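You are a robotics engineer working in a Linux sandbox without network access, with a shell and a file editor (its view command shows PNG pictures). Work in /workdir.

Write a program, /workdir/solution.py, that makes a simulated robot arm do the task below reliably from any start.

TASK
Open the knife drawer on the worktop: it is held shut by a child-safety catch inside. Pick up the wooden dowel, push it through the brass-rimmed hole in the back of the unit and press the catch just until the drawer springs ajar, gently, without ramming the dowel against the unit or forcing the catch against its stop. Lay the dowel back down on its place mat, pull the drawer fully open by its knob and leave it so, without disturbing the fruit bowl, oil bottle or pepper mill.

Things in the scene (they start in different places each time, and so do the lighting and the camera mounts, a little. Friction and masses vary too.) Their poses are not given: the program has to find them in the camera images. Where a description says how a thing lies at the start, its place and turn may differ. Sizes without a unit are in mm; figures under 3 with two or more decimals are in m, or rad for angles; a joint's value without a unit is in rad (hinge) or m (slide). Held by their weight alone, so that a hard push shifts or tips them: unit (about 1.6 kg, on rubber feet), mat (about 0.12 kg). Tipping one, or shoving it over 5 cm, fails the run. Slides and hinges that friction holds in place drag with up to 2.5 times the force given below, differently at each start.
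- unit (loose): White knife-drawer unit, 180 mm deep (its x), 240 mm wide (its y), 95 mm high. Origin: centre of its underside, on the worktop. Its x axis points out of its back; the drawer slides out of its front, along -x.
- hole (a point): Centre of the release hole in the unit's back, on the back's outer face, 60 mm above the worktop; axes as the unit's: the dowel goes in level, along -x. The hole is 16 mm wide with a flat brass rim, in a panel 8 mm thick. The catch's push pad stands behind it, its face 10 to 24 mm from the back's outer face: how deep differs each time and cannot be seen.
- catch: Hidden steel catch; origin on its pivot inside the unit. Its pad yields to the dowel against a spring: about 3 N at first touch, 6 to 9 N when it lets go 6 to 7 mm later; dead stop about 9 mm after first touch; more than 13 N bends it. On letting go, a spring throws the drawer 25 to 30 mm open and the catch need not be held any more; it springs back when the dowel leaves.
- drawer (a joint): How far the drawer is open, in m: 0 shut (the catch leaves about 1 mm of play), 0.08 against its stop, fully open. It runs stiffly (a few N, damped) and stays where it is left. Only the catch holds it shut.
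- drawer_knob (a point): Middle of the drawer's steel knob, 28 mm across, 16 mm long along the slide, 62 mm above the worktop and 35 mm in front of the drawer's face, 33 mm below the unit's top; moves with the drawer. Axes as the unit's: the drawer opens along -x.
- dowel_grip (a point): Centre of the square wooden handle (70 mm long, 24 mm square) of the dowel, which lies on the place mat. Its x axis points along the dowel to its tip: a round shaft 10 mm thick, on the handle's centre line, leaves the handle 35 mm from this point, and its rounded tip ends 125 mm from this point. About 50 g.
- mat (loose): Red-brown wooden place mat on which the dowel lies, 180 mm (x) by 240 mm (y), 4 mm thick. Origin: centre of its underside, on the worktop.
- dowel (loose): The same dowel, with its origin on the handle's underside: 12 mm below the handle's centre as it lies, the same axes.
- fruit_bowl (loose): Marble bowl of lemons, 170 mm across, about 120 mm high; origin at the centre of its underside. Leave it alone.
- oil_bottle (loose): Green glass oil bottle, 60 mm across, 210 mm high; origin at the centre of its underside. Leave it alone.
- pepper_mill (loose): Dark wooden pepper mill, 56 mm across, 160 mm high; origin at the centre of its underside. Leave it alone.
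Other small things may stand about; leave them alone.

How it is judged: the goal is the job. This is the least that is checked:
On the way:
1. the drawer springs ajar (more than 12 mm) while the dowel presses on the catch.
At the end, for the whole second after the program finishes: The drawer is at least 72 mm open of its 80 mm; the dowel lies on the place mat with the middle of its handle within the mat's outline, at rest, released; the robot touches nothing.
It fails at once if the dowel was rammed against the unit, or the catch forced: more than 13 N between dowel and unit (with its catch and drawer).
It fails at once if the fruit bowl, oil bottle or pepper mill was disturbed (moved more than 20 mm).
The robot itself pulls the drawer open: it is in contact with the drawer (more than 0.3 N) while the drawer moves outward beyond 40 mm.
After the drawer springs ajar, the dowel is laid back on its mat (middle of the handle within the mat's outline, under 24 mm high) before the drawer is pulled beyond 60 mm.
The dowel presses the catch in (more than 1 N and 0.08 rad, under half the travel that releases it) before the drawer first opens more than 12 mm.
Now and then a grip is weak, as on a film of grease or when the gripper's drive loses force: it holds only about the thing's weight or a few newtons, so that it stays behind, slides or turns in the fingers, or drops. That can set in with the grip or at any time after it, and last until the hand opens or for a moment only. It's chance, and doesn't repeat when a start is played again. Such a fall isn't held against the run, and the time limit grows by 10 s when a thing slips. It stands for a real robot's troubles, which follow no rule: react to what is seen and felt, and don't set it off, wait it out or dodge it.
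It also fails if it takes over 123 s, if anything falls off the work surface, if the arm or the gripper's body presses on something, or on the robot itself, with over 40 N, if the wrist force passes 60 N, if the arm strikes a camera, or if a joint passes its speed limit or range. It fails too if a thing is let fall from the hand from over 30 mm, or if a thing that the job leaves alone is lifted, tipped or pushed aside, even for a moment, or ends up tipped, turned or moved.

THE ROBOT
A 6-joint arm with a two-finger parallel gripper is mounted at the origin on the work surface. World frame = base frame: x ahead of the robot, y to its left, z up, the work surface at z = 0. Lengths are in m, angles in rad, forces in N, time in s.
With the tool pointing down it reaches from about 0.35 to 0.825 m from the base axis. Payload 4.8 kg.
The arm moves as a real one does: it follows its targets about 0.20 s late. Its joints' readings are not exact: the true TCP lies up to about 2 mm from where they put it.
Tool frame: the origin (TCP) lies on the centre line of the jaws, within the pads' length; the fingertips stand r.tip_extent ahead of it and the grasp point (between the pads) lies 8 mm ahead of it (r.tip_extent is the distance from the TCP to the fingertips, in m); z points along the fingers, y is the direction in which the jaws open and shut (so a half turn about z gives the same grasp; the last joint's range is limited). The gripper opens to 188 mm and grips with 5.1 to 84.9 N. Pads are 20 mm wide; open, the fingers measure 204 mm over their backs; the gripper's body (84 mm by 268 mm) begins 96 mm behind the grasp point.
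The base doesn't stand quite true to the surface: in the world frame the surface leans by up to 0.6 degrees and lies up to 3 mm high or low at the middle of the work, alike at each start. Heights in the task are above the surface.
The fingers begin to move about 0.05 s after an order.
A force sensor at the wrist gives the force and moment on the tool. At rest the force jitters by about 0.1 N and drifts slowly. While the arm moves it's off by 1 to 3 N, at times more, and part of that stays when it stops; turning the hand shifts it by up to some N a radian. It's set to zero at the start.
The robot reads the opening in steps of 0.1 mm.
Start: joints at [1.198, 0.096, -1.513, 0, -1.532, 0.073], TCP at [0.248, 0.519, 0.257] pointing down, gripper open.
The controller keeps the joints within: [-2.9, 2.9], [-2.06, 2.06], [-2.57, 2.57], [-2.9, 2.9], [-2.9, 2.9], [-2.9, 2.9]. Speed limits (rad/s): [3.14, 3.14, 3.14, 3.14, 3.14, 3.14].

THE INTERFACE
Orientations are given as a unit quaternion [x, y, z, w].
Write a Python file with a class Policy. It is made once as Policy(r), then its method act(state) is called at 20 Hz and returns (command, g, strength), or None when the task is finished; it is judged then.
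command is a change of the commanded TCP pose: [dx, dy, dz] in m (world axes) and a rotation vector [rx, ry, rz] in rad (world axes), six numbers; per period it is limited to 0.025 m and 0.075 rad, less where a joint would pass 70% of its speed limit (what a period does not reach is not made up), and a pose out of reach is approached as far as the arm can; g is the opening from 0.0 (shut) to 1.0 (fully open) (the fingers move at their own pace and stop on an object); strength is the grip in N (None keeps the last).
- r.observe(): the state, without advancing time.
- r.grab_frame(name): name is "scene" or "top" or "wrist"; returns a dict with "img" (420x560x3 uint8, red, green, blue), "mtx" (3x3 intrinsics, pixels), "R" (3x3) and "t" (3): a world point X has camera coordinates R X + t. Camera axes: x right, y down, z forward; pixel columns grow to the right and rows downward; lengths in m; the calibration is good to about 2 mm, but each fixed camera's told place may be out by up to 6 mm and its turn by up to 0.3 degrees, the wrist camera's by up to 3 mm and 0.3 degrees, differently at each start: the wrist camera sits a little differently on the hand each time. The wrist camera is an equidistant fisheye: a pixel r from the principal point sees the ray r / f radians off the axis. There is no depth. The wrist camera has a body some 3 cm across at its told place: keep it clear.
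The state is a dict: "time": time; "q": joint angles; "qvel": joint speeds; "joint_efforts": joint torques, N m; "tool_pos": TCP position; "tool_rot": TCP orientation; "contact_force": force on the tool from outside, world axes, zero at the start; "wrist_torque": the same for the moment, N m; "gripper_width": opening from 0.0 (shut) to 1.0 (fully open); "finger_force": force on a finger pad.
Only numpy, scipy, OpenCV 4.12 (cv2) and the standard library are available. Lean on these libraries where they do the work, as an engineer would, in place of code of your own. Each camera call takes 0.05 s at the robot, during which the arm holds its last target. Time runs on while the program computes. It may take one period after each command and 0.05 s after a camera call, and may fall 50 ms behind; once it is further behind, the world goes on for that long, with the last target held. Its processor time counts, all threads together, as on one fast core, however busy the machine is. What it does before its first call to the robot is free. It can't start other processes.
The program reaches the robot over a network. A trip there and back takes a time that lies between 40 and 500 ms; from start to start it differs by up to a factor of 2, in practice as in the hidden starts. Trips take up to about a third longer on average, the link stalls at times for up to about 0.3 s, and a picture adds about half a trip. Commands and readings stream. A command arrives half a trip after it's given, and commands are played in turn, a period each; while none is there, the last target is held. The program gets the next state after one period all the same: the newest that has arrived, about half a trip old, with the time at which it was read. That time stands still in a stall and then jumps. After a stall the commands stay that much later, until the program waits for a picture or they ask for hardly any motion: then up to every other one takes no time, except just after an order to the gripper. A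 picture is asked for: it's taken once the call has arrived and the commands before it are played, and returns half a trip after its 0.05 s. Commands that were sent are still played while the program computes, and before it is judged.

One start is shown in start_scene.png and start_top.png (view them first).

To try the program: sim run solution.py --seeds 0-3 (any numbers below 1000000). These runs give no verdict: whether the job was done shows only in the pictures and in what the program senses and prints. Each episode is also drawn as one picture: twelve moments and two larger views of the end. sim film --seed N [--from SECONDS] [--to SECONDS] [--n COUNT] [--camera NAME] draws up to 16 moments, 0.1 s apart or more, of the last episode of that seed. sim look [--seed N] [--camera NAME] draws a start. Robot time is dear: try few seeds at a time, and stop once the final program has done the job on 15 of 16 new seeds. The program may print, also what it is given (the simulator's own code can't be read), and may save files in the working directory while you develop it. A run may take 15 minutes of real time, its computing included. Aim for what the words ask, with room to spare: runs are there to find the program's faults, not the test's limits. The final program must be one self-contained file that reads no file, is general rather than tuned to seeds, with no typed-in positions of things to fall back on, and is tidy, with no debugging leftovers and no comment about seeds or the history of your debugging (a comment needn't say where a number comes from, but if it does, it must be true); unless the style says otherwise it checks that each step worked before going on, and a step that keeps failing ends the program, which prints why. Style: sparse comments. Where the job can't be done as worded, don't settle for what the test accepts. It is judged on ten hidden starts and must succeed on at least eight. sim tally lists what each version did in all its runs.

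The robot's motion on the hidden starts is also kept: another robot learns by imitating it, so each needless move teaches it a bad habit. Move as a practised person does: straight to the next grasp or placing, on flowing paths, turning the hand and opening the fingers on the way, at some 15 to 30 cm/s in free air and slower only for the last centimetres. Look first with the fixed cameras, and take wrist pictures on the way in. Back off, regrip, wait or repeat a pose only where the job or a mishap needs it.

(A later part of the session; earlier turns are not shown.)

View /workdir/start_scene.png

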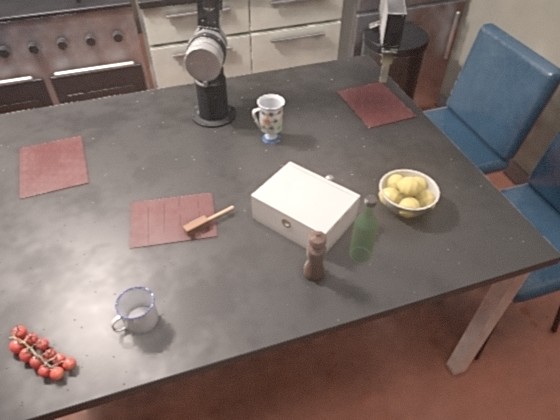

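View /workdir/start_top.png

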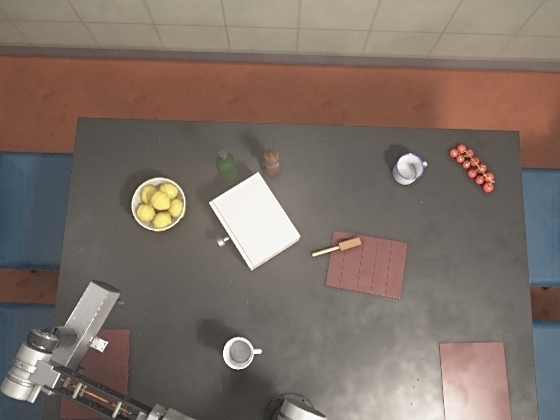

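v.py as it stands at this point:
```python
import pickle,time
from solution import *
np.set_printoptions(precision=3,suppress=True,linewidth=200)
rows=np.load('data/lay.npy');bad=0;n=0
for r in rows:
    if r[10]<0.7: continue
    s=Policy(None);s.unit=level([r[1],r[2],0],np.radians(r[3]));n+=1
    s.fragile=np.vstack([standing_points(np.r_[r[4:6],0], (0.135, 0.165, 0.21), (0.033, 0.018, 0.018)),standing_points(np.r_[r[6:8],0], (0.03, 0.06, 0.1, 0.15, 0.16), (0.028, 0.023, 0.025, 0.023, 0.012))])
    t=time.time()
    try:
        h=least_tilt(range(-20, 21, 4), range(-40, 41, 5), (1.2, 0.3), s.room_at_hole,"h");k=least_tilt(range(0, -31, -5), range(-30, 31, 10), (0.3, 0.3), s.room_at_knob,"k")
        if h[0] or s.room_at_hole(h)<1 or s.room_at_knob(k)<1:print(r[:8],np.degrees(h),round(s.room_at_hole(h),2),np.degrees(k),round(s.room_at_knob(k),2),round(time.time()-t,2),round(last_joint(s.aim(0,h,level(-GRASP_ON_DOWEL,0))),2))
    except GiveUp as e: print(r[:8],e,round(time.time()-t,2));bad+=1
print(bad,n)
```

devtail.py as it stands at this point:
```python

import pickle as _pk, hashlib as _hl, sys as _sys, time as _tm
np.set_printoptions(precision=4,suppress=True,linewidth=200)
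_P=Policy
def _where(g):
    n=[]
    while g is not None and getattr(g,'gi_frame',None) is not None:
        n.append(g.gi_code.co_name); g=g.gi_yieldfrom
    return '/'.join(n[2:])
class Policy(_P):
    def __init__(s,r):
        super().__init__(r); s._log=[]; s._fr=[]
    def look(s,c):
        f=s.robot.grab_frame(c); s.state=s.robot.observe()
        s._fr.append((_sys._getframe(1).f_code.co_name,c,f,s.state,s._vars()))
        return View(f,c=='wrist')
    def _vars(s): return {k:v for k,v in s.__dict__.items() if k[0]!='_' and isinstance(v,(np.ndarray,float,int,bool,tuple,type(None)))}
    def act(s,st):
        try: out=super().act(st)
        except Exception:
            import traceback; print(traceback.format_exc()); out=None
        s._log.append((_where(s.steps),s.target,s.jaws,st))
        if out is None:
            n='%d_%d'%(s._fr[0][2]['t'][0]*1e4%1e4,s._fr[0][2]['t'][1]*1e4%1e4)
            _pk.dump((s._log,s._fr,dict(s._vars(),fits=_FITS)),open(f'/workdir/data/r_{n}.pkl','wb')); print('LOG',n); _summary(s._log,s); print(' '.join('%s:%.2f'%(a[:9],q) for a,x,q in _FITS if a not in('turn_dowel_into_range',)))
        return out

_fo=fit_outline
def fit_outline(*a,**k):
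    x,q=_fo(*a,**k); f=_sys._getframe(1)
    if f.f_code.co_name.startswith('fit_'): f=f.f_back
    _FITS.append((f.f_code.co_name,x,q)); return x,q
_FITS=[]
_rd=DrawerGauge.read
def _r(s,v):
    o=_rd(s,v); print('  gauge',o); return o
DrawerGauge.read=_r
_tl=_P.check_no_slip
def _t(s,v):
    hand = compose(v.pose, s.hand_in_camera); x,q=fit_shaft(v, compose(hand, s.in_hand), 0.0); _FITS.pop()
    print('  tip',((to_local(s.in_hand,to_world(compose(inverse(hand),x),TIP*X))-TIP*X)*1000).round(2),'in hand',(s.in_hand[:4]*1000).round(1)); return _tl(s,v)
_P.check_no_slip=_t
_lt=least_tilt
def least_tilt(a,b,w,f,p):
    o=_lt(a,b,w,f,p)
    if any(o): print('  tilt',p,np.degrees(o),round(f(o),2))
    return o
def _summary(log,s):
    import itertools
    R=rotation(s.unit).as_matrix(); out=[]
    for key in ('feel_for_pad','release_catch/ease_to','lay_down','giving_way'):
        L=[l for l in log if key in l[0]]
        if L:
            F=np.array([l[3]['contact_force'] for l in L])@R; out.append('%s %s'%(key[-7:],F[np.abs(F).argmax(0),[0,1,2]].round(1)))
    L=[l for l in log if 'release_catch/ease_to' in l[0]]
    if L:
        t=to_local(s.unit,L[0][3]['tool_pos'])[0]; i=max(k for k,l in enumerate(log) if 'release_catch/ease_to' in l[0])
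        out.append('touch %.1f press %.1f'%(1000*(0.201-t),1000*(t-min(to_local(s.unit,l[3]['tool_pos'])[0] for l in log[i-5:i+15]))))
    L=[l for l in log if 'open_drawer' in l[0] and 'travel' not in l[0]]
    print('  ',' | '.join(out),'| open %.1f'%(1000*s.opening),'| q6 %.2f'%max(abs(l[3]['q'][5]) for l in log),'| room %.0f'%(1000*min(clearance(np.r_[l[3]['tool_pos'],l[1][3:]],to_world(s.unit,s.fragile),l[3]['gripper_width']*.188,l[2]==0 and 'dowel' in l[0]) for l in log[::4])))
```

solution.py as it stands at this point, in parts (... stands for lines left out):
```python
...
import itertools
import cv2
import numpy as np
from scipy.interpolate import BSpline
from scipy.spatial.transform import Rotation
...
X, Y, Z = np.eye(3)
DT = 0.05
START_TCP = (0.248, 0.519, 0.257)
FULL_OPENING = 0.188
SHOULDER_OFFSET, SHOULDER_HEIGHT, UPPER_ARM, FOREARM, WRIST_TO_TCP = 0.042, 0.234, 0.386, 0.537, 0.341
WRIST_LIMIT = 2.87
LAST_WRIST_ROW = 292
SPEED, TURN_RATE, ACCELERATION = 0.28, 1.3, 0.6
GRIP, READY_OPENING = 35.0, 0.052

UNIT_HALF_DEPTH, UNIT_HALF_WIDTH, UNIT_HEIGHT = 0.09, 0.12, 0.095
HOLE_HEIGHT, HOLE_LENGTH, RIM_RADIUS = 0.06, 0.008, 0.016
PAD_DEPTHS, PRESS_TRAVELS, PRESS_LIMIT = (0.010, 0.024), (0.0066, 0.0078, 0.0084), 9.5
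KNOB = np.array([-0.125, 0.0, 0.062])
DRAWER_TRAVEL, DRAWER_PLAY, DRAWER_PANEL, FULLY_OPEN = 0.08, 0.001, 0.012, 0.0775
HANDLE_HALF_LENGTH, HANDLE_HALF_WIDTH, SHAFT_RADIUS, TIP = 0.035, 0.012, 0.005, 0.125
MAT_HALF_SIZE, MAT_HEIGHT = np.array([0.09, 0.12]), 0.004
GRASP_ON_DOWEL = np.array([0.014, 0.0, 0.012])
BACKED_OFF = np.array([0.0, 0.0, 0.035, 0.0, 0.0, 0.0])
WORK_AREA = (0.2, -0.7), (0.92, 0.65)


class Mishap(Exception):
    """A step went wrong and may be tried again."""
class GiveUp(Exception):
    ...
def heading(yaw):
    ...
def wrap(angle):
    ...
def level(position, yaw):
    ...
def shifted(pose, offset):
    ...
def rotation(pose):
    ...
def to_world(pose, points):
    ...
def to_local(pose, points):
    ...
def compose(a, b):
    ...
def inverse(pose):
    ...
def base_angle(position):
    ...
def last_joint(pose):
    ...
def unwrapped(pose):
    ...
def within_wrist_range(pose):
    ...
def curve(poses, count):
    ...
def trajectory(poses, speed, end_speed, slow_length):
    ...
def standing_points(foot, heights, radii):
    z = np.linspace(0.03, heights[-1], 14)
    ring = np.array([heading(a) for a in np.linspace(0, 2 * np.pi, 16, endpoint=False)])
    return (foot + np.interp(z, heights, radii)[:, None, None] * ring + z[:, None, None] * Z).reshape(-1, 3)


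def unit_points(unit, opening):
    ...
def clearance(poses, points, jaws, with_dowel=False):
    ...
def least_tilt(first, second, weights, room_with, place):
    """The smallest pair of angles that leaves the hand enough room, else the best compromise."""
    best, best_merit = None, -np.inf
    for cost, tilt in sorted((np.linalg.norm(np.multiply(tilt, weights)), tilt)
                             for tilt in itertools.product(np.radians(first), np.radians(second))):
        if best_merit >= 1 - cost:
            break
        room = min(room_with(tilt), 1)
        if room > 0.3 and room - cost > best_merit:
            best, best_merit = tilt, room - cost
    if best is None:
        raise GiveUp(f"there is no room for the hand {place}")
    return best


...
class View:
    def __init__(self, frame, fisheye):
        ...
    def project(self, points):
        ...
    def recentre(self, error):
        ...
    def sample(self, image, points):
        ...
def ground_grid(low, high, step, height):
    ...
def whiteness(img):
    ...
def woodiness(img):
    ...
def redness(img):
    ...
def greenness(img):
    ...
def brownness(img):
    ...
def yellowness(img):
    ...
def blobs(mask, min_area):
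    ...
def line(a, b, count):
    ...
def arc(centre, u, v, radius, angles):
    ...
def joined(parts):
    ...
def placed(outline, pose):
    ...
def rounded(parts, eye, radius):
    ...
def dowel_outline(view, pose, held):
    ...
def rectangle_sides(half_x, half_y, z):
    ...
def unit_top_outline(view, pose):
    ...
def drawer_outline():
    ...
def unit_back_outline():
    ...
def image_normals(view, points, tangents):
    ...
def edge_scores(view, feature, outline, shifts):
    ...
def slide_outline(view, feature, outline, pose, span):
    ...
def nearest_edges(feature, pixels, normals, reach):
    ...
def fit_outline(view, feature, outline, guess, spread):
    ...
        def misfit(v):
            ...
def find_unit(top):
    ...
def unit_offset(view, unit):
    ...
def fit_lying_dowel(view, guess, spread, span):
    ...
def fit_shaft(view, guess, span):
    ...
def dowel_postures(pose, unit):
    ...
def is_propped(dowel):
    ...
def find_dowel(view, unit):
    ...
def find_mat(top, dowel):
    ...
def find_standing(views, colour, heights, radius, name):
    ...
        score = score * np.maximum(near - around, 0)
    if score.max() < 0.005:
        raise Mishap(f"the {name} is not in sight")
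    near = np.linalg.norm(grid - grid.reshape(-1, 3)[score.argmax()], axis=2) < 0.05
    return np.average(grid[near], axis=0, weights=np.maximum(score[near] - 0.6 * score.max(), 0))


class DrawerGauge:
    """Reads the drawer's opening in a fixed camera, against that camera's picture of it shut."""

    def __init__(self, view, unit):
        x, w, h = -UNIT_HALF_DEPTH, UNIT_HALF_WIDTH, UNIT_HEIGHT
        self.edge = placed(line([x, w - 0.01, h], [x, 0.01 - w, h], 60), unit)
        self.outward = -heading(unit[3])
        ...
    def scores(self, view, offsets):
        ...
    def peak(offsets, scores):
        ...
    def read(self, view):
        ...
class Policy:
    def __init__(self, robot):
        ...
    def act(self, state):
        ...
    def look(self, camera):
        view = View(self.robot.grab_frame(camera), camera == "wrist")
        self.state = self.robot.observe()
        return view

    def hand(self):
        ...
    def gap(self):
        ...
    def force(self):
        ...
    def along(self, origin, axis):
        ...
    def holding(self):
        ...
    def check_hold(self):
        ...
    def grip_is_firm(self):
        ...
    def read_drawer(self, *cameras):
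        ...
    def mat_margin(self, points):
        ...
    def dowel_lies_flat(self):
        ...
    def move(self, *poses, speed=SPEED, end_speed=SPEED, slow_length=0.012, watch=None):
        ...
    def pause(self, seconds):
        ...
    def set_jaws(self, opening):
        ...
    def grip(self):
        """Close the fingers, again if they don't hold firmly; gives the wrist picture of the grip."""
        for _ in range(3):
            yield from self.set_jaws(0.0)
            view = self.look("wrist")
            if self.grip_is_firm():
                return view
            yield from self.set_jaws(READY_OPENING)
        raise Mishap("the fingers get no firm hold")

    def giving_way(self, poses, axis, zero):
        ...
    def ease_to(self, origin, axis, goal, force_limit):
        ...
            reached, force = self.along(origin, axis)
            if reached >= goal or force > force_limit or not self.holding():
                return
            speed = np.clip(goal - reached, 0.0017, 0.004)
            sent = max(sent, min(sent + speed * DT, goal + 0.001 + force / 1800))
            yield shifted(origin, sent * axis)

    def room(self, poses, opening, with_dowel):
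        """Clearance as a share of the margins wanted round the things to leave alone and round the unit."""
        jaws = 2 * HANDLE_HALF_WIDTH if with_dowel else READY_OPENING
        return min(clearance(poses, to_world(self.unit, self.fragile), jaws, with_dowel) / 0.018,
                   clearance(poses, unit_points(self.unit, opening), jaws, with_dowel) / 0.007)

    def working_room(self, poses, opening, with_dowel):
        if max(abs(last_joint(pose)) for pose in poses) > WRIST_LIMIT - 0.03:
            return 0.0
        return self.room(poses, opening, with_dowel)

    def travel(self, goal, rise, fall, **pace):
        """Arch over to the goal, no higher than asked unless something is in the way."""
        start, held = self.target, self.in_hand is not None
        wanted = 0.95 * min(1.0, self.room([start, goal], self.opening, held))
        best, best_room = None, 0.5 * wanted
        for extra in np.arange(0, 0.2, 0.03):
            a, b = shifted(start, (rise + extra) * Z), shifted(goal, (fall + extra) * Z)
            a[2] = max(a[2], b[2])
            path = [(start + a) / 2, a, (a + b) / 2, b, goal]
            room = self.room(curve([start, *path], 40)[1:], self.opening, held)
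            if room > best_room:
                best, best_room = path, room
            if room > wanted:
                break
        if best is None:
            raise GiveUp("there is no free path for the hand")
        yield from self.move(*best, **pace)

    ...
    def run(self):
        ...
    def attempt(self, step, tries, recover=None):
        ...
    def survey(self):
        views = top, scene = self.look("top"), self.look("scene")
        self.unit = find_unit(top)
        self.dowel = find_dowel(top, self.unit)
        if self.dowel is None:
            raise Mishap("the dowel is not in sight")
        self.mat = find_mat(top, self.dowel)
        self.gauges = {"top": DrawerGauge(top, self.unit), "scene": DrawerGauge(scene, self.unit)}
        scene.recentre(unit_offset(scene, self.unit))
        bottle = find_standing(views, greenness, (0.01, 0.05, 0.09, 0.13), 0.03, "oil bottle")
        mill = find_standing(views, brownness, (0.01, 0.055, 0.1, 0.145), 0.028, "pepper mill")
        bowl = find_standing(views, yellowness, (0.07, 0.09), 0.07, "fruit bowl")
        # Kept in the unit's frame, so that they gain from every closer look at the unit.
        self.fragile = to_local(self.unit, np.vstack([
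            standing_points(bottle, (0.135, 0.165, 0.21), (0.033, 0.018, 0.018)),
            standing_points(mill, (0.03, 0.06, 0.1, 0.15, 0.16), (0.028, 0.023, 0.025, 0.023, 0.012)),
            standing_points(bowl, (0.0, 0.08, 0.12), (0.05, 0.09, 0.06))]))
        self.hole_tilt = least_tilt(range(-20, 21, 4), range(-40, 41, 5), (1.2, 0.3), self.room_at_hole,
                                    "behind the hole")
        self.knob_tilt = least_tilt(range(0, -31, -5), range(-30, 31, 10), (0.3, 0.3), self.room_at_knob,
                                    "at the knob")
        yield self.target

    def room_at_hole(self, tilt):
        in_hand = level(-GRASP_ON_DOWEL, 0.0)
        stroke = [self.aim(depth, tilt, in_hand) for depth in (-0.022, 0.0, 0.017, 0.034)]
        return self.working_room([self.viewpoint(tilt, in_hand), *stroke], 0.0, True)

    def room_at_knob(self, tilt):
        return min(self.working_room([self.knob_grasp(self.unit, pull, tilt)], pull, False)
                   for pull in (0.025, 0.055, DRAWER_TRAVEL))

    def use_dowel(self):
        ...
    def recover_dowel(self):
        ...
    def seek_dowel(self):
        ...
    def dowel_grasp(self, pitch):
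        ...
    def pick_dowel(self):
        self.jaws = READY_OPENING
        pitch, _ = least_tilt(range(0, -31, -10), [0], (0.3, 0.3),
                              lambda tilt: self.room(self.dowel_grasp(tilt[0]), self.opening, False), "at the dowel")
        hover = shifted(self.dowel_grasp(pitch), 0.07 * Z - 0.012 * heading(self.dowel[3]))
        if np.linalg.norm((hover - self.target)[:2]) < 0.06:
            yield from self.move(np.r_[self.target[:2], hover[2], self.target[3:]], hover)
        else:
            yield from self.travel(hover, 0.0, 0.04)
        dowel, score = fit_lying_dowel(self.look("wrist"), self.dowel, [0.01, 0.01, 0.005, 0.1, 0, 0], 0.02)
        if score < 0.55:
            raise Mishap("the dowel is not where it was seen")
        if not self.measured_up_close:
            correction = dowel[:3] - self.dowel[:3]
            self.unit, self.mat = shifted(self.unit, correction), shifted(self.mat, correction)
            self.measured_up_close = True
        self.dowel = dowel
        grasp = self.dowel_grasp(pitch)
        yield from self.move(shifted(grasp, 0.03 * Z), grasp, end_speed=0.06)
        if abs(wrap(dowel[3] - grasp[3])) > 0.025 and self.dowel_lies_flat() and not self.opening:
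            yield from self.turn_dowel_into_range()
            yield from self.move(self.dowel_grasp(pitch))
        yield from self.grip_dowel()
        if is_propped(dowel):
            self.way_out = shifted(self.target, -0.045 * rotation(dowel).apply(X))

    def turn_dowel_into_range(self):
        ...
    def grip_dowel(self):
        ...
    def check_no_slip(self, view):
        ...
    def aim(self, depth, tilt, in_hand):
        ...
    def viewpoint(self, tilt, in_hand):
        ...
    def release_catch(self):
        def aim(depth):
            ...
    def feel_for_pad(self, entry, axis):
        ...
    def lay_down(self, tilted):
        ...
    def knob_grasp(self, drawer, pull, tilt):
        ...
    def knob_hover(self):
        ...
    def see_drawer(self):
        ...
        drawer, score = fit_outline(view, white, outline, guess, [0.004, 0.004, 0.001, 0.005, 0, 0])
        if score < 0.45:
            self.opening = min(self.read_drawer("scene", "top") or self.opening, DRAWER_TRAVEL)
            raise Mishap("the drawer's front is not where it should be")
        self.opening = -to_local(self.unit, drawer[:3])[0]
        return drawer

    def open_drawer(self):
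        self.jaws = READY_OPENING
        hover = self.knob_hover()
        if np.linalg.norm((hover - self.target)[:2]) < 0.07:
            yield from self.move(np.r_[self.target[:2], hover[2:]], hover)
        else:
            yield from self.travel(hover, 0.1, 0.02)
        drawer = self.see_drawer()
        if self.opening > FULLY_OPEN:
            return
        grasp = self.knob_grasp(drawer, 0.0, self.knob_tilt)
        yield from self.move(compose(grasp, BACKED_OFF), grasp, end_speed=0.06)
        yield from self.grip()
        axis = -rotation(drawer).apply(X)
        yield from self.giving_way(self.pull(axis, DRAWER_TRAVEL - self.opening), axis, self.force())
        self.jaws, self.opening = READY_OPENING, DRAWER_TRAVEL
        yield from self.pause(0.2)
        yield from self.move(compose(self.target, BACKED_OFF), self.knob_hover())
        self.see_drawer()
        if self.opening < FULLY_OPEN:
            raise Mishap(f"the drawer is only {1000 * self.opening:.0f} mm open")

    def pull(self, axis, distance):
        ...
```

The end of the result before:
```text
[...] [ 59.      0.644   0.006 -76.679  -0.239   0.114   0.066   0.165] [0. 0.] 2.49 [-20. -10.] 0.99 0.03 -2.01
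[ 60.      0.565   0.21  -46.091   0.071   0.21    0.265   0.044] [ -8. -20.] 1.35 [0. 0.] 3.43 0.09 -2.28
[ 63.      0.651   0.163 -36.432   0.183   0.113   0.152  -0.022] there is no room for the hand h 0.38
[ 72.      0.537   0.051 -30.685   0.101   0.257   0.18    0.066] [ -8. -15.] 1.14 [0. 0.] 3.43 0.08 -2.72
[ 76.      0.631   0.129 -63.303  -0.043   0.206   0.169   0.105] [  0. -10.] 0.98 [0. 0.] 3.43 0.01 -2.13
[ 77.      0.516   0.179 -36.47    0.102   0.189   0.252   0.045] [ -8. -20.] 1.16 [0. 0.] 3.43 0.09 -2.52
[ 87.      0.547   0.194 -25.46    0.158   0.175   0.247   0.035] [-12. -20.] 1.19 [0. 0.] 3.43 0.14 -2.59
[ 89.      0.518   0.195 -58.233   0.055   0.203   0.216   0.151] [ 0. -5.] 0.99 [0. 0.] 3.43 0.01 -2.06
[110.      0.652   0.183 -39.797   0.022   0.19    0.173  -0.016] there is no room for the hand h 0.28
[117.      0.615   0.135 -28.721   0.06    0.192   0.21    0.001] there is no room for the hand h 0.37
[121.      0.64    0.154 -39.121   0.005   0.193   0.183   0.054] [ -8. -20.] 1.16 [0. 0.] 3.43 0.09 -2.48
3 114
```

```bash
cd /workdir; python3 - <<'E'
import subprocess,cv2,numpy as np
for k in (27,87,51,117):
    ref=cv2.imread(f'pics/look_{k}.png').astype(float)
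    for s in [k+97+d for d in (0,1,-1,2,-2,3,-3)]:
        p=subprocess.run(['sim','look','--seed',str(s),'--camera','top'],capture_output=True,text=True).stdout.split()[-1]
        if np.abs(cv2.imread(p)-ref).mean()<4: print(k,s);break
E
```

```text
27 124
87 184
51 148
117 214
```

```bash
cd /workdir; cat solution.py devtail.py > dev.py; sim run dev.py --seeds 22,124,184,148,214 | tee out.txt
```

```text
seed 22: ran (35.29 s, 0.32 s of it while the program computed)
  peaks (forces smoothed over 0.04 s; joint_speed as a share of its limit): {'wrist_N': 9.07, 'joint_speed': 0.51}
  printed:
      tilt behind the hole [-12. -20.] 1.02
      tip [-0.13  0.04  0.01] in hand [-14.3  -1.4 -11.6   2. ]
      gauge 0.025750000000000012
    done: the drawer is open and the dowel is on its mat
    LOG 342_6349
       for_pad [ 1.4 -0.8 -1.1] | ease_to [ 6.  -1.2 -1.1] | ay_down [ 5.9 -1.5 -3. ] | ing_way [ 3.9  4.4 10.2] | touch 27.7 press 7.1 | open 80.9 | q6 2.87 | room 18
    find_unit:1.00 find_dowe:1.00 find_mat:1.00 unit_offs:0.60 pick_dowe:1.00 grip_dowe:1.00 check_no_:1.00 release_c:0.92 lay_down:1.00 see_drawe:0.85 see_drawe:0.78
seed 124: ran (2.61 s, 0.52 s of it while the program computed)
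  peaks (forces smoothed over 0.04 s; joint_speed as a share of its limit): {'wrist_N': 0.05, 'joint_speed': 0.0}
  printed:
      tilt behind the hole [-20. -30.] 0.93
    giving up: there is no room for the hand at the knob
    LOG 696_6481
        | open 0.0 | q6 0.07 | room 241
    find_unit:1.00 find_dowe:0.91 find_mat:1.00 unit_offs:0.50
seed 184: ran (31.22 s, 0.38 s of it while the program computed)
  peaks (forces smoothed over 0.04 s; joint_speed as a share of its limit): {'wrist_N': 9.36, 'joint_speed': 0.48}
  printed:
      tilt behind the hole [-12. -20.] 1.3
      tip [-0.21  0.16  0.06] in hand [-12.4   0.  -12.8  -2.2]
      gauge 0.026000000000000016
    done: the drawer is open and the dowel is on its mat
    LOG 624_6335
       for_pad [-1.1 -1.   0.8] | ease_to [ 5.1 -1.9  0.6] | ay_down [ 4.9  4.9 -1.9] | ing_way [ 3.3  1.8 10.8] | touch 15.3 press 7.1 | open 81.0 | q6 2.84 | room 19
    find_unit:1.00 find_dowe:0.86 find_mat:1.00 unit_offs:0.55 pick_dowe:1.00 grip_dowe:1.00 check_no_:1.00 release_c:0.99 lay_down:1.00 see_drawe:0.84 see_drawe:0.69
seed 148: ran (36.4 s, 0.21 s of it while the program computed)
  peaks (forces smoothed over 0.04 s; joint_speed as a share of its limit): {'wrist_N': 8.83, 'joint_speed': 0.51}
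  printed:
      tilt behind the hole [ -4. -20.] 0.99
      tip [0.05 0.16 0.06] in hand [-14.3  -0.3 -12.8  -4.6]
      gauge 0.02600000000000001
    done: the drawer is open and the dowel is on its mat
    LOG 505_6521
       for_pad [ 2.1 -1.3  1.2] | ease_to [ 6.1 -1.4  1.2] | ay_down [ 6.4 -1.9 -2.9] | ing_way [3.5 3.6 9.3] | touch 12.8 press 7.5 | open 80.3 | q6 2.87 | room 0
    find_unit:1.00 find_dowe:0.97 find_mat:0.99 unit_offs:0.50 pick_dowe:1.00 grip_dowe:1.00 check_no_:1.00 release_c:0.98 lay_down:1.00 see_drawe:0.83 see_drawe:0.67
seed 214: ran (3.19 s, 0.65 s of it while the program computed)
  peaks (forces smoothed over 0.04 s; joint_speed as a share of its limit): {'wrist_N': 0.05, 'joint_speed': 0.0}
  printed:
    giving up: there is no room for the hand behind the hole
    LOG 542_6343
        | open 0.0 | q6 0.07 | room 254
    find_unit:1.00 find_dowe:0.86 find_mat:1.00 unit_offs:0.50
seed 22 drawn, picture: /workdir/pics/film_45_22.png
seed 148 drawn, picture: /workdir/pics/film_45_148.png
seed 184 drawn, picture: /workdir/pics/film_45_184.png
5 run
```

```bash
cd /workdir; cat > v.py <<'E'
import pickle,time
from solution import *
np.set_printoptions(precision=3,suppress=True,linewidth=200)
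ims=[]
for n in('696_6481','505_6521','542_6343'):
  log,fr,V=pickle.load(open(f'data/r_{n}.pkl','rb'))
  s=Policy(None);s.__dict__.update(V)
  print(s.unit,[s.fragile[224*k:224*k+224].mean(0) for k in range(3)])
  for k in (0,1):
    v=View(fr[k][2],0);im=cv2.resize(fr[k][2]['img'][:,:,::-1],None,fx=1.5,fy=1.5)
    for p in v.project(to_world(s.unit,s.fragile)):cv2.circle(im,tuple((p*1.5).astype(int)),0,(0,0,255))
    ims.append(im[100:500])
  if n=='505_6521':
    for w,p,j,st in log:
        s.state=st;c=clearance(s.hand(),to_world(s.unit,s.fragile),s.gap(),j==0 and 'dowel' in w)
        if c<0.014:print(round(st['time'],2),w,to_local(s.unit,s.hand()[:3]),s.hand()[3:],round(c*1000,1),st['contact_force'])
cv2.imwrite('pics/a.png',np.vstack([np.hstack(ims[i:i+2]) for i in (0,2,4)]))
E
python3 v.py
```

View /workdir/pics/a.png

```text
[0.664 0.195 0.    5.258 0.    0.   ] [array([-0.086,  0.249,  0.12 ]), array([0.181, 0.03 , 0.095]), array([-0.254,  0.101,  0.075])]
[ 0.541  0.15   0.004  5.825 -0.007  0.002] [array([0.17 , 0.139, 0.12 ]), array([0.222, 0.055, 0.095]), array([0.018, 0.278, 0.075])]
[0.61  0.145 0.    5.808 0.    0.   ] [array([0.059, 0.189, 0.12 ]), array([0.215, 0.003, 0.095]), array([-0.109,  0.248,  0.075])]
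```

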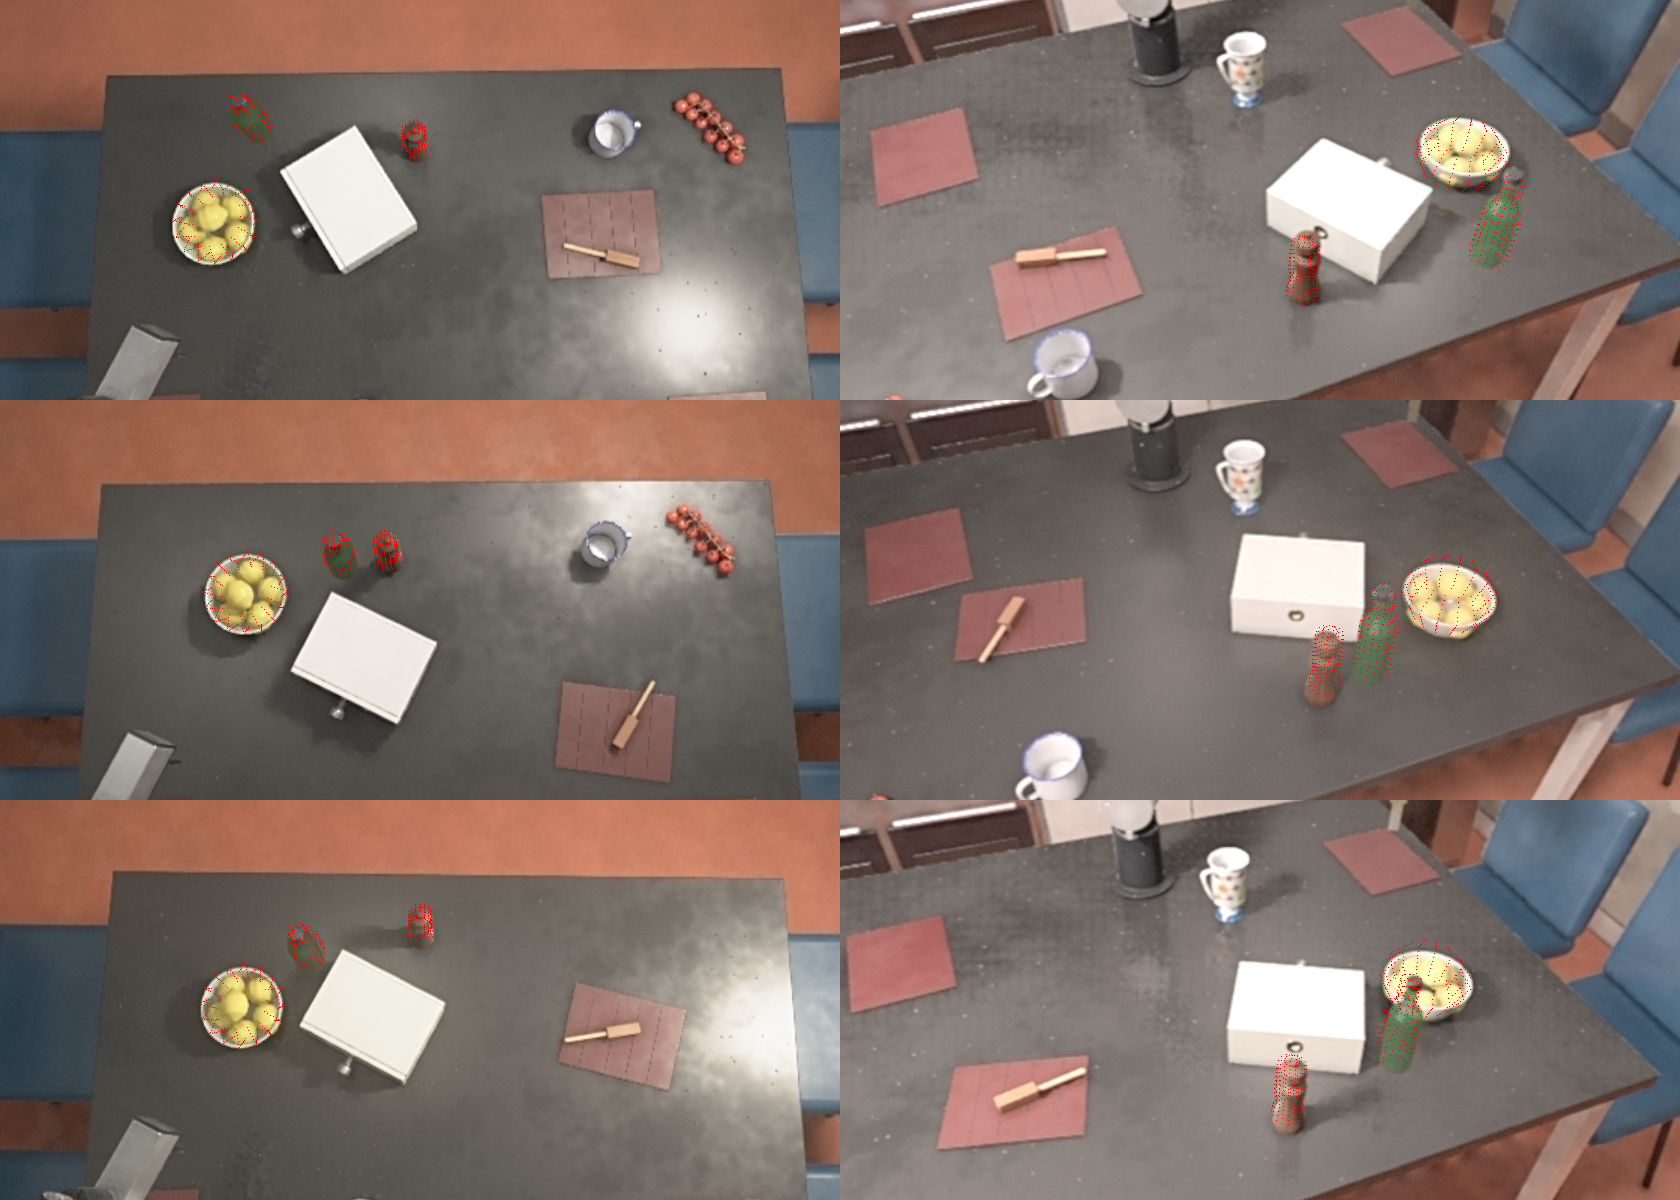

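```bash
cd /workdir; cat > v.py <<'E'
import pickle,time
from solution import *
np.set_printoptions(precision=3,suppress=True,linewidth=200)
d=pickle.load(open('data/s13.pkl','rb'))['top']
for i in range(3,123):
    v=View(dict(d,img=cv2.imread(f'pics/look_{i}.png')[:,:,::-1]),0);u=find_unit(v)
    B=to_local(u,find_standing([v], yellowness, (0.07, 0.09), 0.07, "fruit bowl"))[:2]
    k=np.hypot(B[0]+.205,B[1])-.085;dr=np.linalg.norm(np.maximum([-.17-B[0],abs(B[1])-.12],0))-.085
    if k<.07 or dr<.02:print(i,B,'knob-rim',round(k,3),'drawer-rim',round(dr,3))
log,fr,V=pickle.load(open('data/r_696_6481.pkl','rb'))
im=[cv2.resize(fr[0][2]['img'][160:260,100:240,::-1],None,fx=6,fy=6,interpolation=cv2.INTER_CUBIC),cv2.resize(fr[1][2]['img'][130:230,340:480,::-1],None,fx=6,fy=6,interpolation=cv2.INTER_CUBIC)]
top,sc=View(fr[0][2],0),View(fr[1][2],0);sc.recentre(unit_offset(sc,V['unit']));c=to_world(V['unit'],V['fragile'][448:].mean(0)*[1,1,0])
for v,o,m in ((top,(100,160),im[0]),(sc,(340,130),im[1])):
  for z,col in ((.06,(0,0,255)),(.08,(0,255,0))):
    for p in v.project(arc(c+z*Z,X,Y,.085,np.linspace(0,6.28,60))[0]):cv2.circle(m,tuple(((p-o+.5)*6).astype(int)),2,col,-1)
cv2.imwrite('pics/a.png',np.hstack(im))
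E
python3 v.py
```

View /workdir/pics/a.png

```text
5 [-0.328  0.009] knob-rim 0.038 drawer-rim 0.073
9 [-0.197  0.207] knob-rim 0.122 drawer-rim 0.006
13 [-0.217  0.209] knob-rim 0.125 drawer-rim 0.016
27 [-0.258  0.096] knob-rim 0.025 drawer-rim 0.003
28 [-0.262  0.149] knob-rim 0.074 drawer-rim 0.011
31 [-0.325  0.026] knob-rim 0.038 drawer-rim 0.07
44 [-0.283  0.132] knob-rim 0.068 drawer-rim 0.028
48 [-0.209  0.207] knob-rim 0.122 drawer-rim 0.011
49 [-0.252  0.164] knob-rim 0.086 drawer-rim 0.008
55 [-0.232  0.187] knob-rim 0.104 drawer-rim 0.006
62 [-0.266  0.123] knob-rim 0.052 drawer-rim 0.011
63 [-0.183  0.222] knob-rim 0.138 drawer-rim 0.018
75 [-0.187  0.22 ] knob-rim 0.136 drawer-rim 0.017
95 [-0.227  0.192] knob-rim 0.108 drawer-rim 0.006
100 [-0.308  0.021] knob-rim 0.02 drawer-rim 0.053
103 [-0.166  0.213] knob-rim 0.131 drawer-rim 0.008
105 [-0.28   0.113] knob-rim 0.051 drawer-rim 0.025
120 [-0.293  0.124] knob-rim 0.067 drawer-rim 0.038
```

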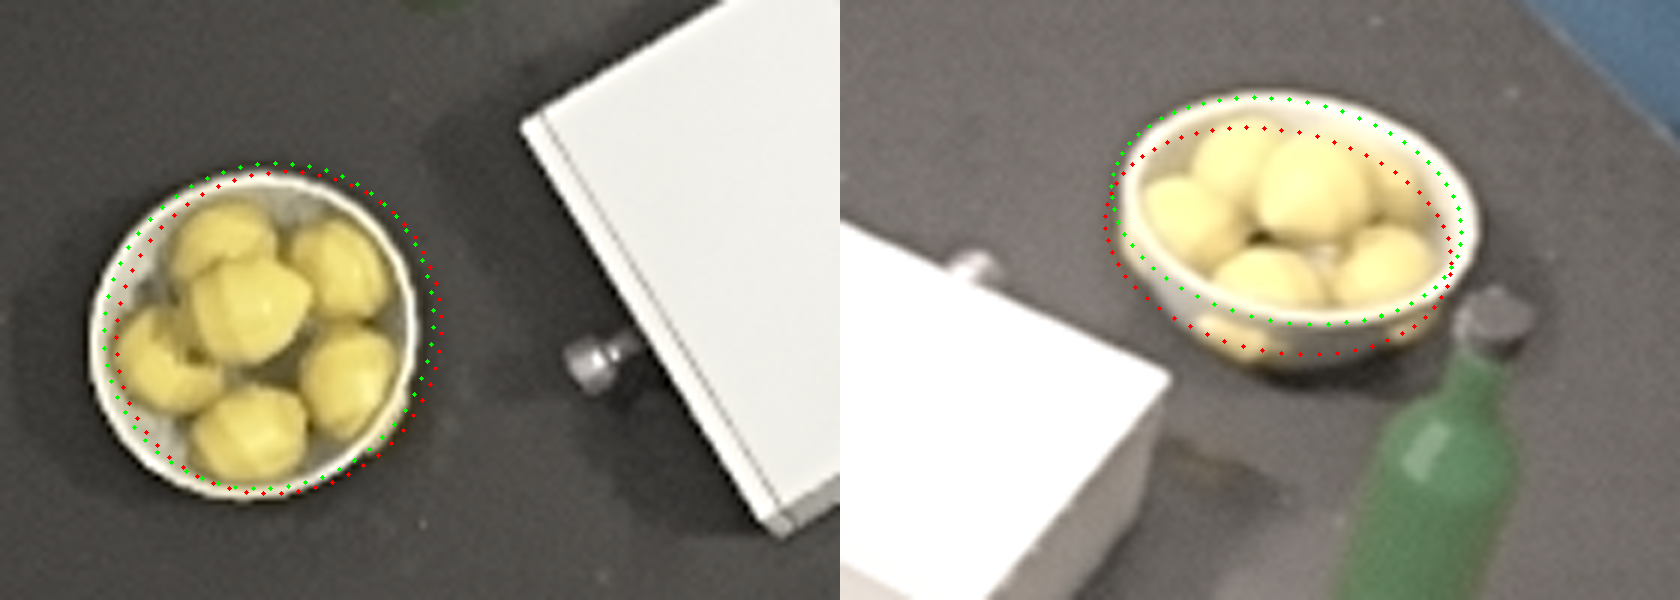

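```bash
cd /workdir; python3 - <<'E'
s=open('solution.py').read()
def rep(a,b):
    global s
    assert s.count(a)==1,(s.count(a),a)
    s=s.replace(a,b)
rep('''class DrawerGauge:''','''def fit_bowl(top, rough):
    rim = arc(BOWL_RIM_HEIGHT * Z, X, Y, BOWL_RADIUS, np.linspace(0, 2 * np.pi, 48, endpoint=False))
    guess = slide_outline(top, whiteness(top.img), rim, level(rough, 0.0), 0.016)
    return fit_outline(top, whiteness(top.img), rim, guess, [0.005, 0.005, 0, 0, 0, 0])[0][:3]


class DrawerGauge:''')
rep('''bowl = find_standing(views, yellowness, (0.07, 0.09), 0.07, "fruit bowl")''','''bowl = fit_bowl(top, find_standing(views, yellowness, (0.07, 0.09), 0.07, "fruit bowl"))''')
rep("standing_points(bowl, (0.0, 0.08, 0.12), (0.05, 0.09, 0.06))","standing_points(bowl, (0.03, 0.07, 0.085, 0.12), (0.07, BOWL_RADIUS, BOWL_RADIUS, 0.05))")
rep("GRASP_ON_DOWEL = ","BOWL_RADIUS, BOWL_RIM_HEIGHT = 0.085, 0.082\nGRASP_ON_DOWEL = ")
rep("np.linspace(0, 2 * np.pi, 16, endpoint=False)])\n    return (foot","np.arange(0, 2 * np.pi, 0.012 / max(radii))])\n    return (foot")
rep("GRIP, READY_OPENING = 35.0, 0.052","GRIP, READY_OPENING, RELEASE_OPENING = 35.0, 0.052, 0.039")
rep('''    def room(self, poses, opening, with_dowel):
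        """Clearance as a share of the margins wanted round the things to leave alone and round the unit."""
        jaws = 2 * HANDLE_HALF_WIDTH if with_dowel else READY_OPENING
''','''    def room(self, poses, opening, jaws):
        """Clearance as a share of the margins wanted; jaws told to shut are taken to hold the dowel."""
        jaws, with_dowel = jaws or 2 * HANDLE_HALF_WIDTH, not jaws
''')
rep("def working_room(self, poses, opening, with_dowel):","def working_room(self, poses, opening, jaws):")
rep("return self.room(poses, opening, with_dowel)","return self.room(poses, opening, jaws)")
rep("start, held = self.target, self.in_hand is not None","start = self.target")
s=s.replace("self.opening, held)","self.opening, self.jaws)")
rep("*stroke], 0.0, True)","*stroke], 0.0, 0.0)")
rep('''pull, False)
                   for pull in (0.025, 0.055, DRAWER_TRAVEL))''','''pull, jaws)
                   for pull, jaws in ((0.025, READY_OPENING), (0.055, RELEASE_OPENING), (DRAWER_TRAVEL, RELEASE_OPENING)))''')
rep("self.opening, False), \"at the dowel\")","self.opening, self.jaws), \"at the dowel\")")
rep("self.jaws, self.opening = READY_OPENING, DRAWER_TRAVEL","self.jaws, self.opening = RELEASE_OPENING, DRAWER_TRAVEL")
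rep("room > 0.3 and","room > 0.25 and")
rep('''    def open_drawer(self):
        self.jaws = READY_OPENING
''','''    def open_drawer(self):
        self.jaws = READY_OPENING if self.opening < 0.04 else RELEASE_OPENING
''')
rep('''        for _ in range(3):
            yield from self.set_jaws(0.0)''','''        ready = self.jaws
        for _ in range(3):
            yield from self.set_jaws(0.0)''')
rep('''                return view
            yield from self.set_jaws(READY_OPENING)''','''                return view
            yield from self.set_jaws(ready)''')
open('solution.py','w').write(s)
s=open('devtail.py').read()
s=s.replace("clearance(np.r_[l[3]['tool_pos'],l[1][3:]],","clearance(_h(l[3]),")
s+='''
def _h(st):
    p=_P(None); p.state=st; return p.hand()
'''
open('devtail.py','w').write(s)
E
cat > fault.py <<'E'

_Q=Policy
class Policy(_Q):
    """Development only: opens or slackens the fingers once, at a chosen step."""
    _n=0; _done=False
    def act(s,st):
        out=super().act(st)
        if out is None: return out
        key,after,kind=FAULT; w=s._log[-1][0]
        if s._n or key in w: s._n+=1
        c,g,f=out
        if kind=='drop' and after<s._n<=after+6: g=0.25
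        if kind=='ease' and after<s._n<=after+3: g=0.0246/0.188
        if kind=='off' and after<s._n<=after+14: g=0.25
        if kind=='miss' and s._n==1: s.in_hand=shifted(s.in_hand,np.zeros(3))
        return c,g,f
E
mk(){ (cat solution.py devtail.py; echo "FAULT=$2"; cat fault.py) > f_$1.py; }
mk carry "('release_catch/travel',25,'drop')"; mk hole "('release_catch/ease_to',1,'drop')"; mk knob "('giving_way',8,'off')"; mk back "('use_dowel/lay_down/travel',12,'drop')"
cat solution.py devtail.py > dev.py; sim run dev.py --seeds 124 | grep -v drawn; sim run f_carry.py --seeds 30; sim run f_hole.py --seeds 31; sim run f_knob.py --seeds 32; sim run f_back.py --seeds 33
```

```text
seed 124: ran (36.07 s, 0.68 s of it while the program computed)
  peaks (forces smoothed over 0.04 s; joint_speed as a share of its limit): {'wrist_N': 11.93, 'joint_speed': 0.24}
  printed:
      tilt behind the hole [-20. -30.] 0.92
      tilt at the knob [-25. -20.] 0.28
      tip [ 0.01 -0.06 -0.03] in hand [-13.6  -0.9 -12.8   1.3]
      gauge None
      gauge None
      gauge 0.019250000000000007
      gauge 0.029
    28.0 s, open_drawer: the drawer's front is not where it should be
      gauge 0.029
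    29.1 s, open_drawer: the drawer's front is not where it should be
    done: the drawer is open and the dowel is on its mat
    LOG 696_6481
       for_pad [ 2.2  3.2 -2.6] | ease_to [ 5.8  2.7 -2.3] | ay_down [ 5.6  3.6 -2.8] | ing_way [ 3.3 -4.3 12.3] | touch 27.7 press 7.9 | open 81.4 | q6 2.27 | room 0
    find_unit:1.00 find_dowe:0.91 find_mat:1.00 unit_offs:0.50 survey:0.98 pick_dowe:1.00 grip_dowe:1.00 check_no_:1.00 release_c:0.84 lay_down:1.00 see_drawe:0.41 see_drawe:0.37 see_drawe:0.80 see_drawe:0.81
1 run
seed 30: ran (48.13 s, 0.19 s of it while the program computed)
  peaks (forces smoothed over 0.04 s; joint_speed as a share of its limit): {'wrist_N': 6.28, 'joint_speed': 0.37}
  printed:
    9.9 s, use_dowel: the fingers have lost their hold
      tip [0.07 0.12 0.  ] in hand [-14.   -0.6 -12.8  -1.7]
      gauge 0.025000000000000012
    done: the drawer is open and the dowel is on its mat
    LOG 457_6405
       for_pad [ 1.1  0.9 -1.2] | ease_to [ 5.7  0.6 -1.5] | ay_down [ 6.  -4.1  5.2] | ing_way [4.3 4.  5.7] | touch 23.1 press 7.3 | open 80.7 | q6 2.64 | room 69
    find_unit:1.00 find_dowe:0.96 find_mat:0.99 unit_offs:0.78 survey:1.00 pick_dowe:1.00 grip_dowe:1.00 find_dowe:0.18 find_dowe:0.76 find_dowe:0.40 pick_dowe:1.00 grip_dowe:1.00 lay_down:1.00 pick_dowe:1.00 grip_dowe:1.00 check_no_:1.00 release_c:0.98 lay_down:1.00 see_drawe:0.78 see_drawe:0.85
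seed 30 drawn, picture: /workdir/pics/film_47_30.png
1 run
seed 31: ran (53.18 s, 0.22 s of it while the program computed)
  peaks (forces smoothed over 0.04 s; joint_speed as a share of its limit): {'wrist_N': 7.97, 'joint_speed': 0.4}
  printed:
      tilt at the knob [-10. -10.] 1.12
      tip [-0.22  0.26  0.  ] in hand [-14.   -2.9 -13.2 -13.7]
      gauge None
      gauge None
    19.3 s, use_dowel: the fingers have lost their hold
      gauge None
    24.2 s, use_dowel: the dowel does not show between the fingers
      tip [-0.06  0.07  0.  ] in hand [-13.5  -2.8 -12.3  -5.8]
      gauge 0.025250000000000012
    done: the drawer is open and the dowel is on its mat
    LOG 862_6520
       for_pad [ 1.2 -1.  -1.3] | ease_to [ 5.8 -1.7  1.4] | ay_down [ 6.1 -5.2 -6.7] | ing_way [ 4.  -4.9  6.1] | touch 16.0 press 6.8 | open 80.4 | q6 2.83 | room 18
    find_unit:1.00 find_dowe:0.76 find_dowe:0.76 find_dowe:0.76 find_mat:1.00 unit_offs:0.75 survey:0.96 pick_dowe:1.00 grip_dowe:1.00 check_no_:1.00 release_c:0.99 find_dowe:0.94 find_dowe:0.94 find_dowe:0.85 find_dowe:0.56 pick_dowe:0.95 grip_dowe:0.56 lay_down:1.00 pick_dowe:1.00 grip_dowe:1.00 check_no_:1.00 release_c:1.00 lay_down:1.00 see_drawe:0.82 see_drawe:0.78
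seed 31 drawn, picture: /workdir/pics/film_48_31.png
1 run
seed 32: ran (37.13 s, 0.23 s of it while the program computed)
  peaks (forces smoothed over 0.04 s; joint_speed as a share of its limit): {'wrist_N': 9.17, 'joint_speed': 0.31}
  printed:
      tip [-0.06 -0.37 -0.  ] in hand [-13.   -0.1 -12.8  -7. ]
      gauge 0.025000000000000012
      gauge 0.031250000000000014
    29.3 s, open_drawer: the drawer's front is not where it should be
    done: the drawer is open and the dowel is on its mat
    LOG 683_6137
       for_pad [ 0.8  0.6 -1.6] | ease_to [ 6.  -0.9 -1.4] | ay_down [ 6.2 -4.9 -2.5] | ing_way [5.  2.8 9.9] | touch 24.7 press 7.2 | open 80.7 | q6 2.86 | room 126
    find_unit:1.00 find_dowe:0.96 find_mat:0.97 unit_offs:0.50 survey:1.00 pick_dowe:1.00 grip_dowe:1.00 check_no_:1.00 release_c:0.92 lay_down:1.00 see_drawe:0.91 see_drawe:0.19 see_drawe:0.79 see_drawe:0.90
seed 32 drawn, picture: /workdir/pics/film_49_32.png
1 run
seed 33: ran (2.78 s, 0.15 s of it while the program computed)
  peaks (forces smoothed over 0.04 s; joint_speed as a share of its limit): {'wrist_N': 0.05, 'joint_speed': 0.0}
  printed:
      tilt behind the hole [0. 5.] 1.56
    giving up: there is no room for the hand at the dowel
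    LOG 465_6178
        | open 0.0 | q6 0.07 | room 242
    find_unit:0.80 find_dowe:1.00 find_mat:1.00 unit_offs:0.75 survey:1.00
seed 33 drawn, picture: /workdir/pics/film_50_33.png
1 run
```

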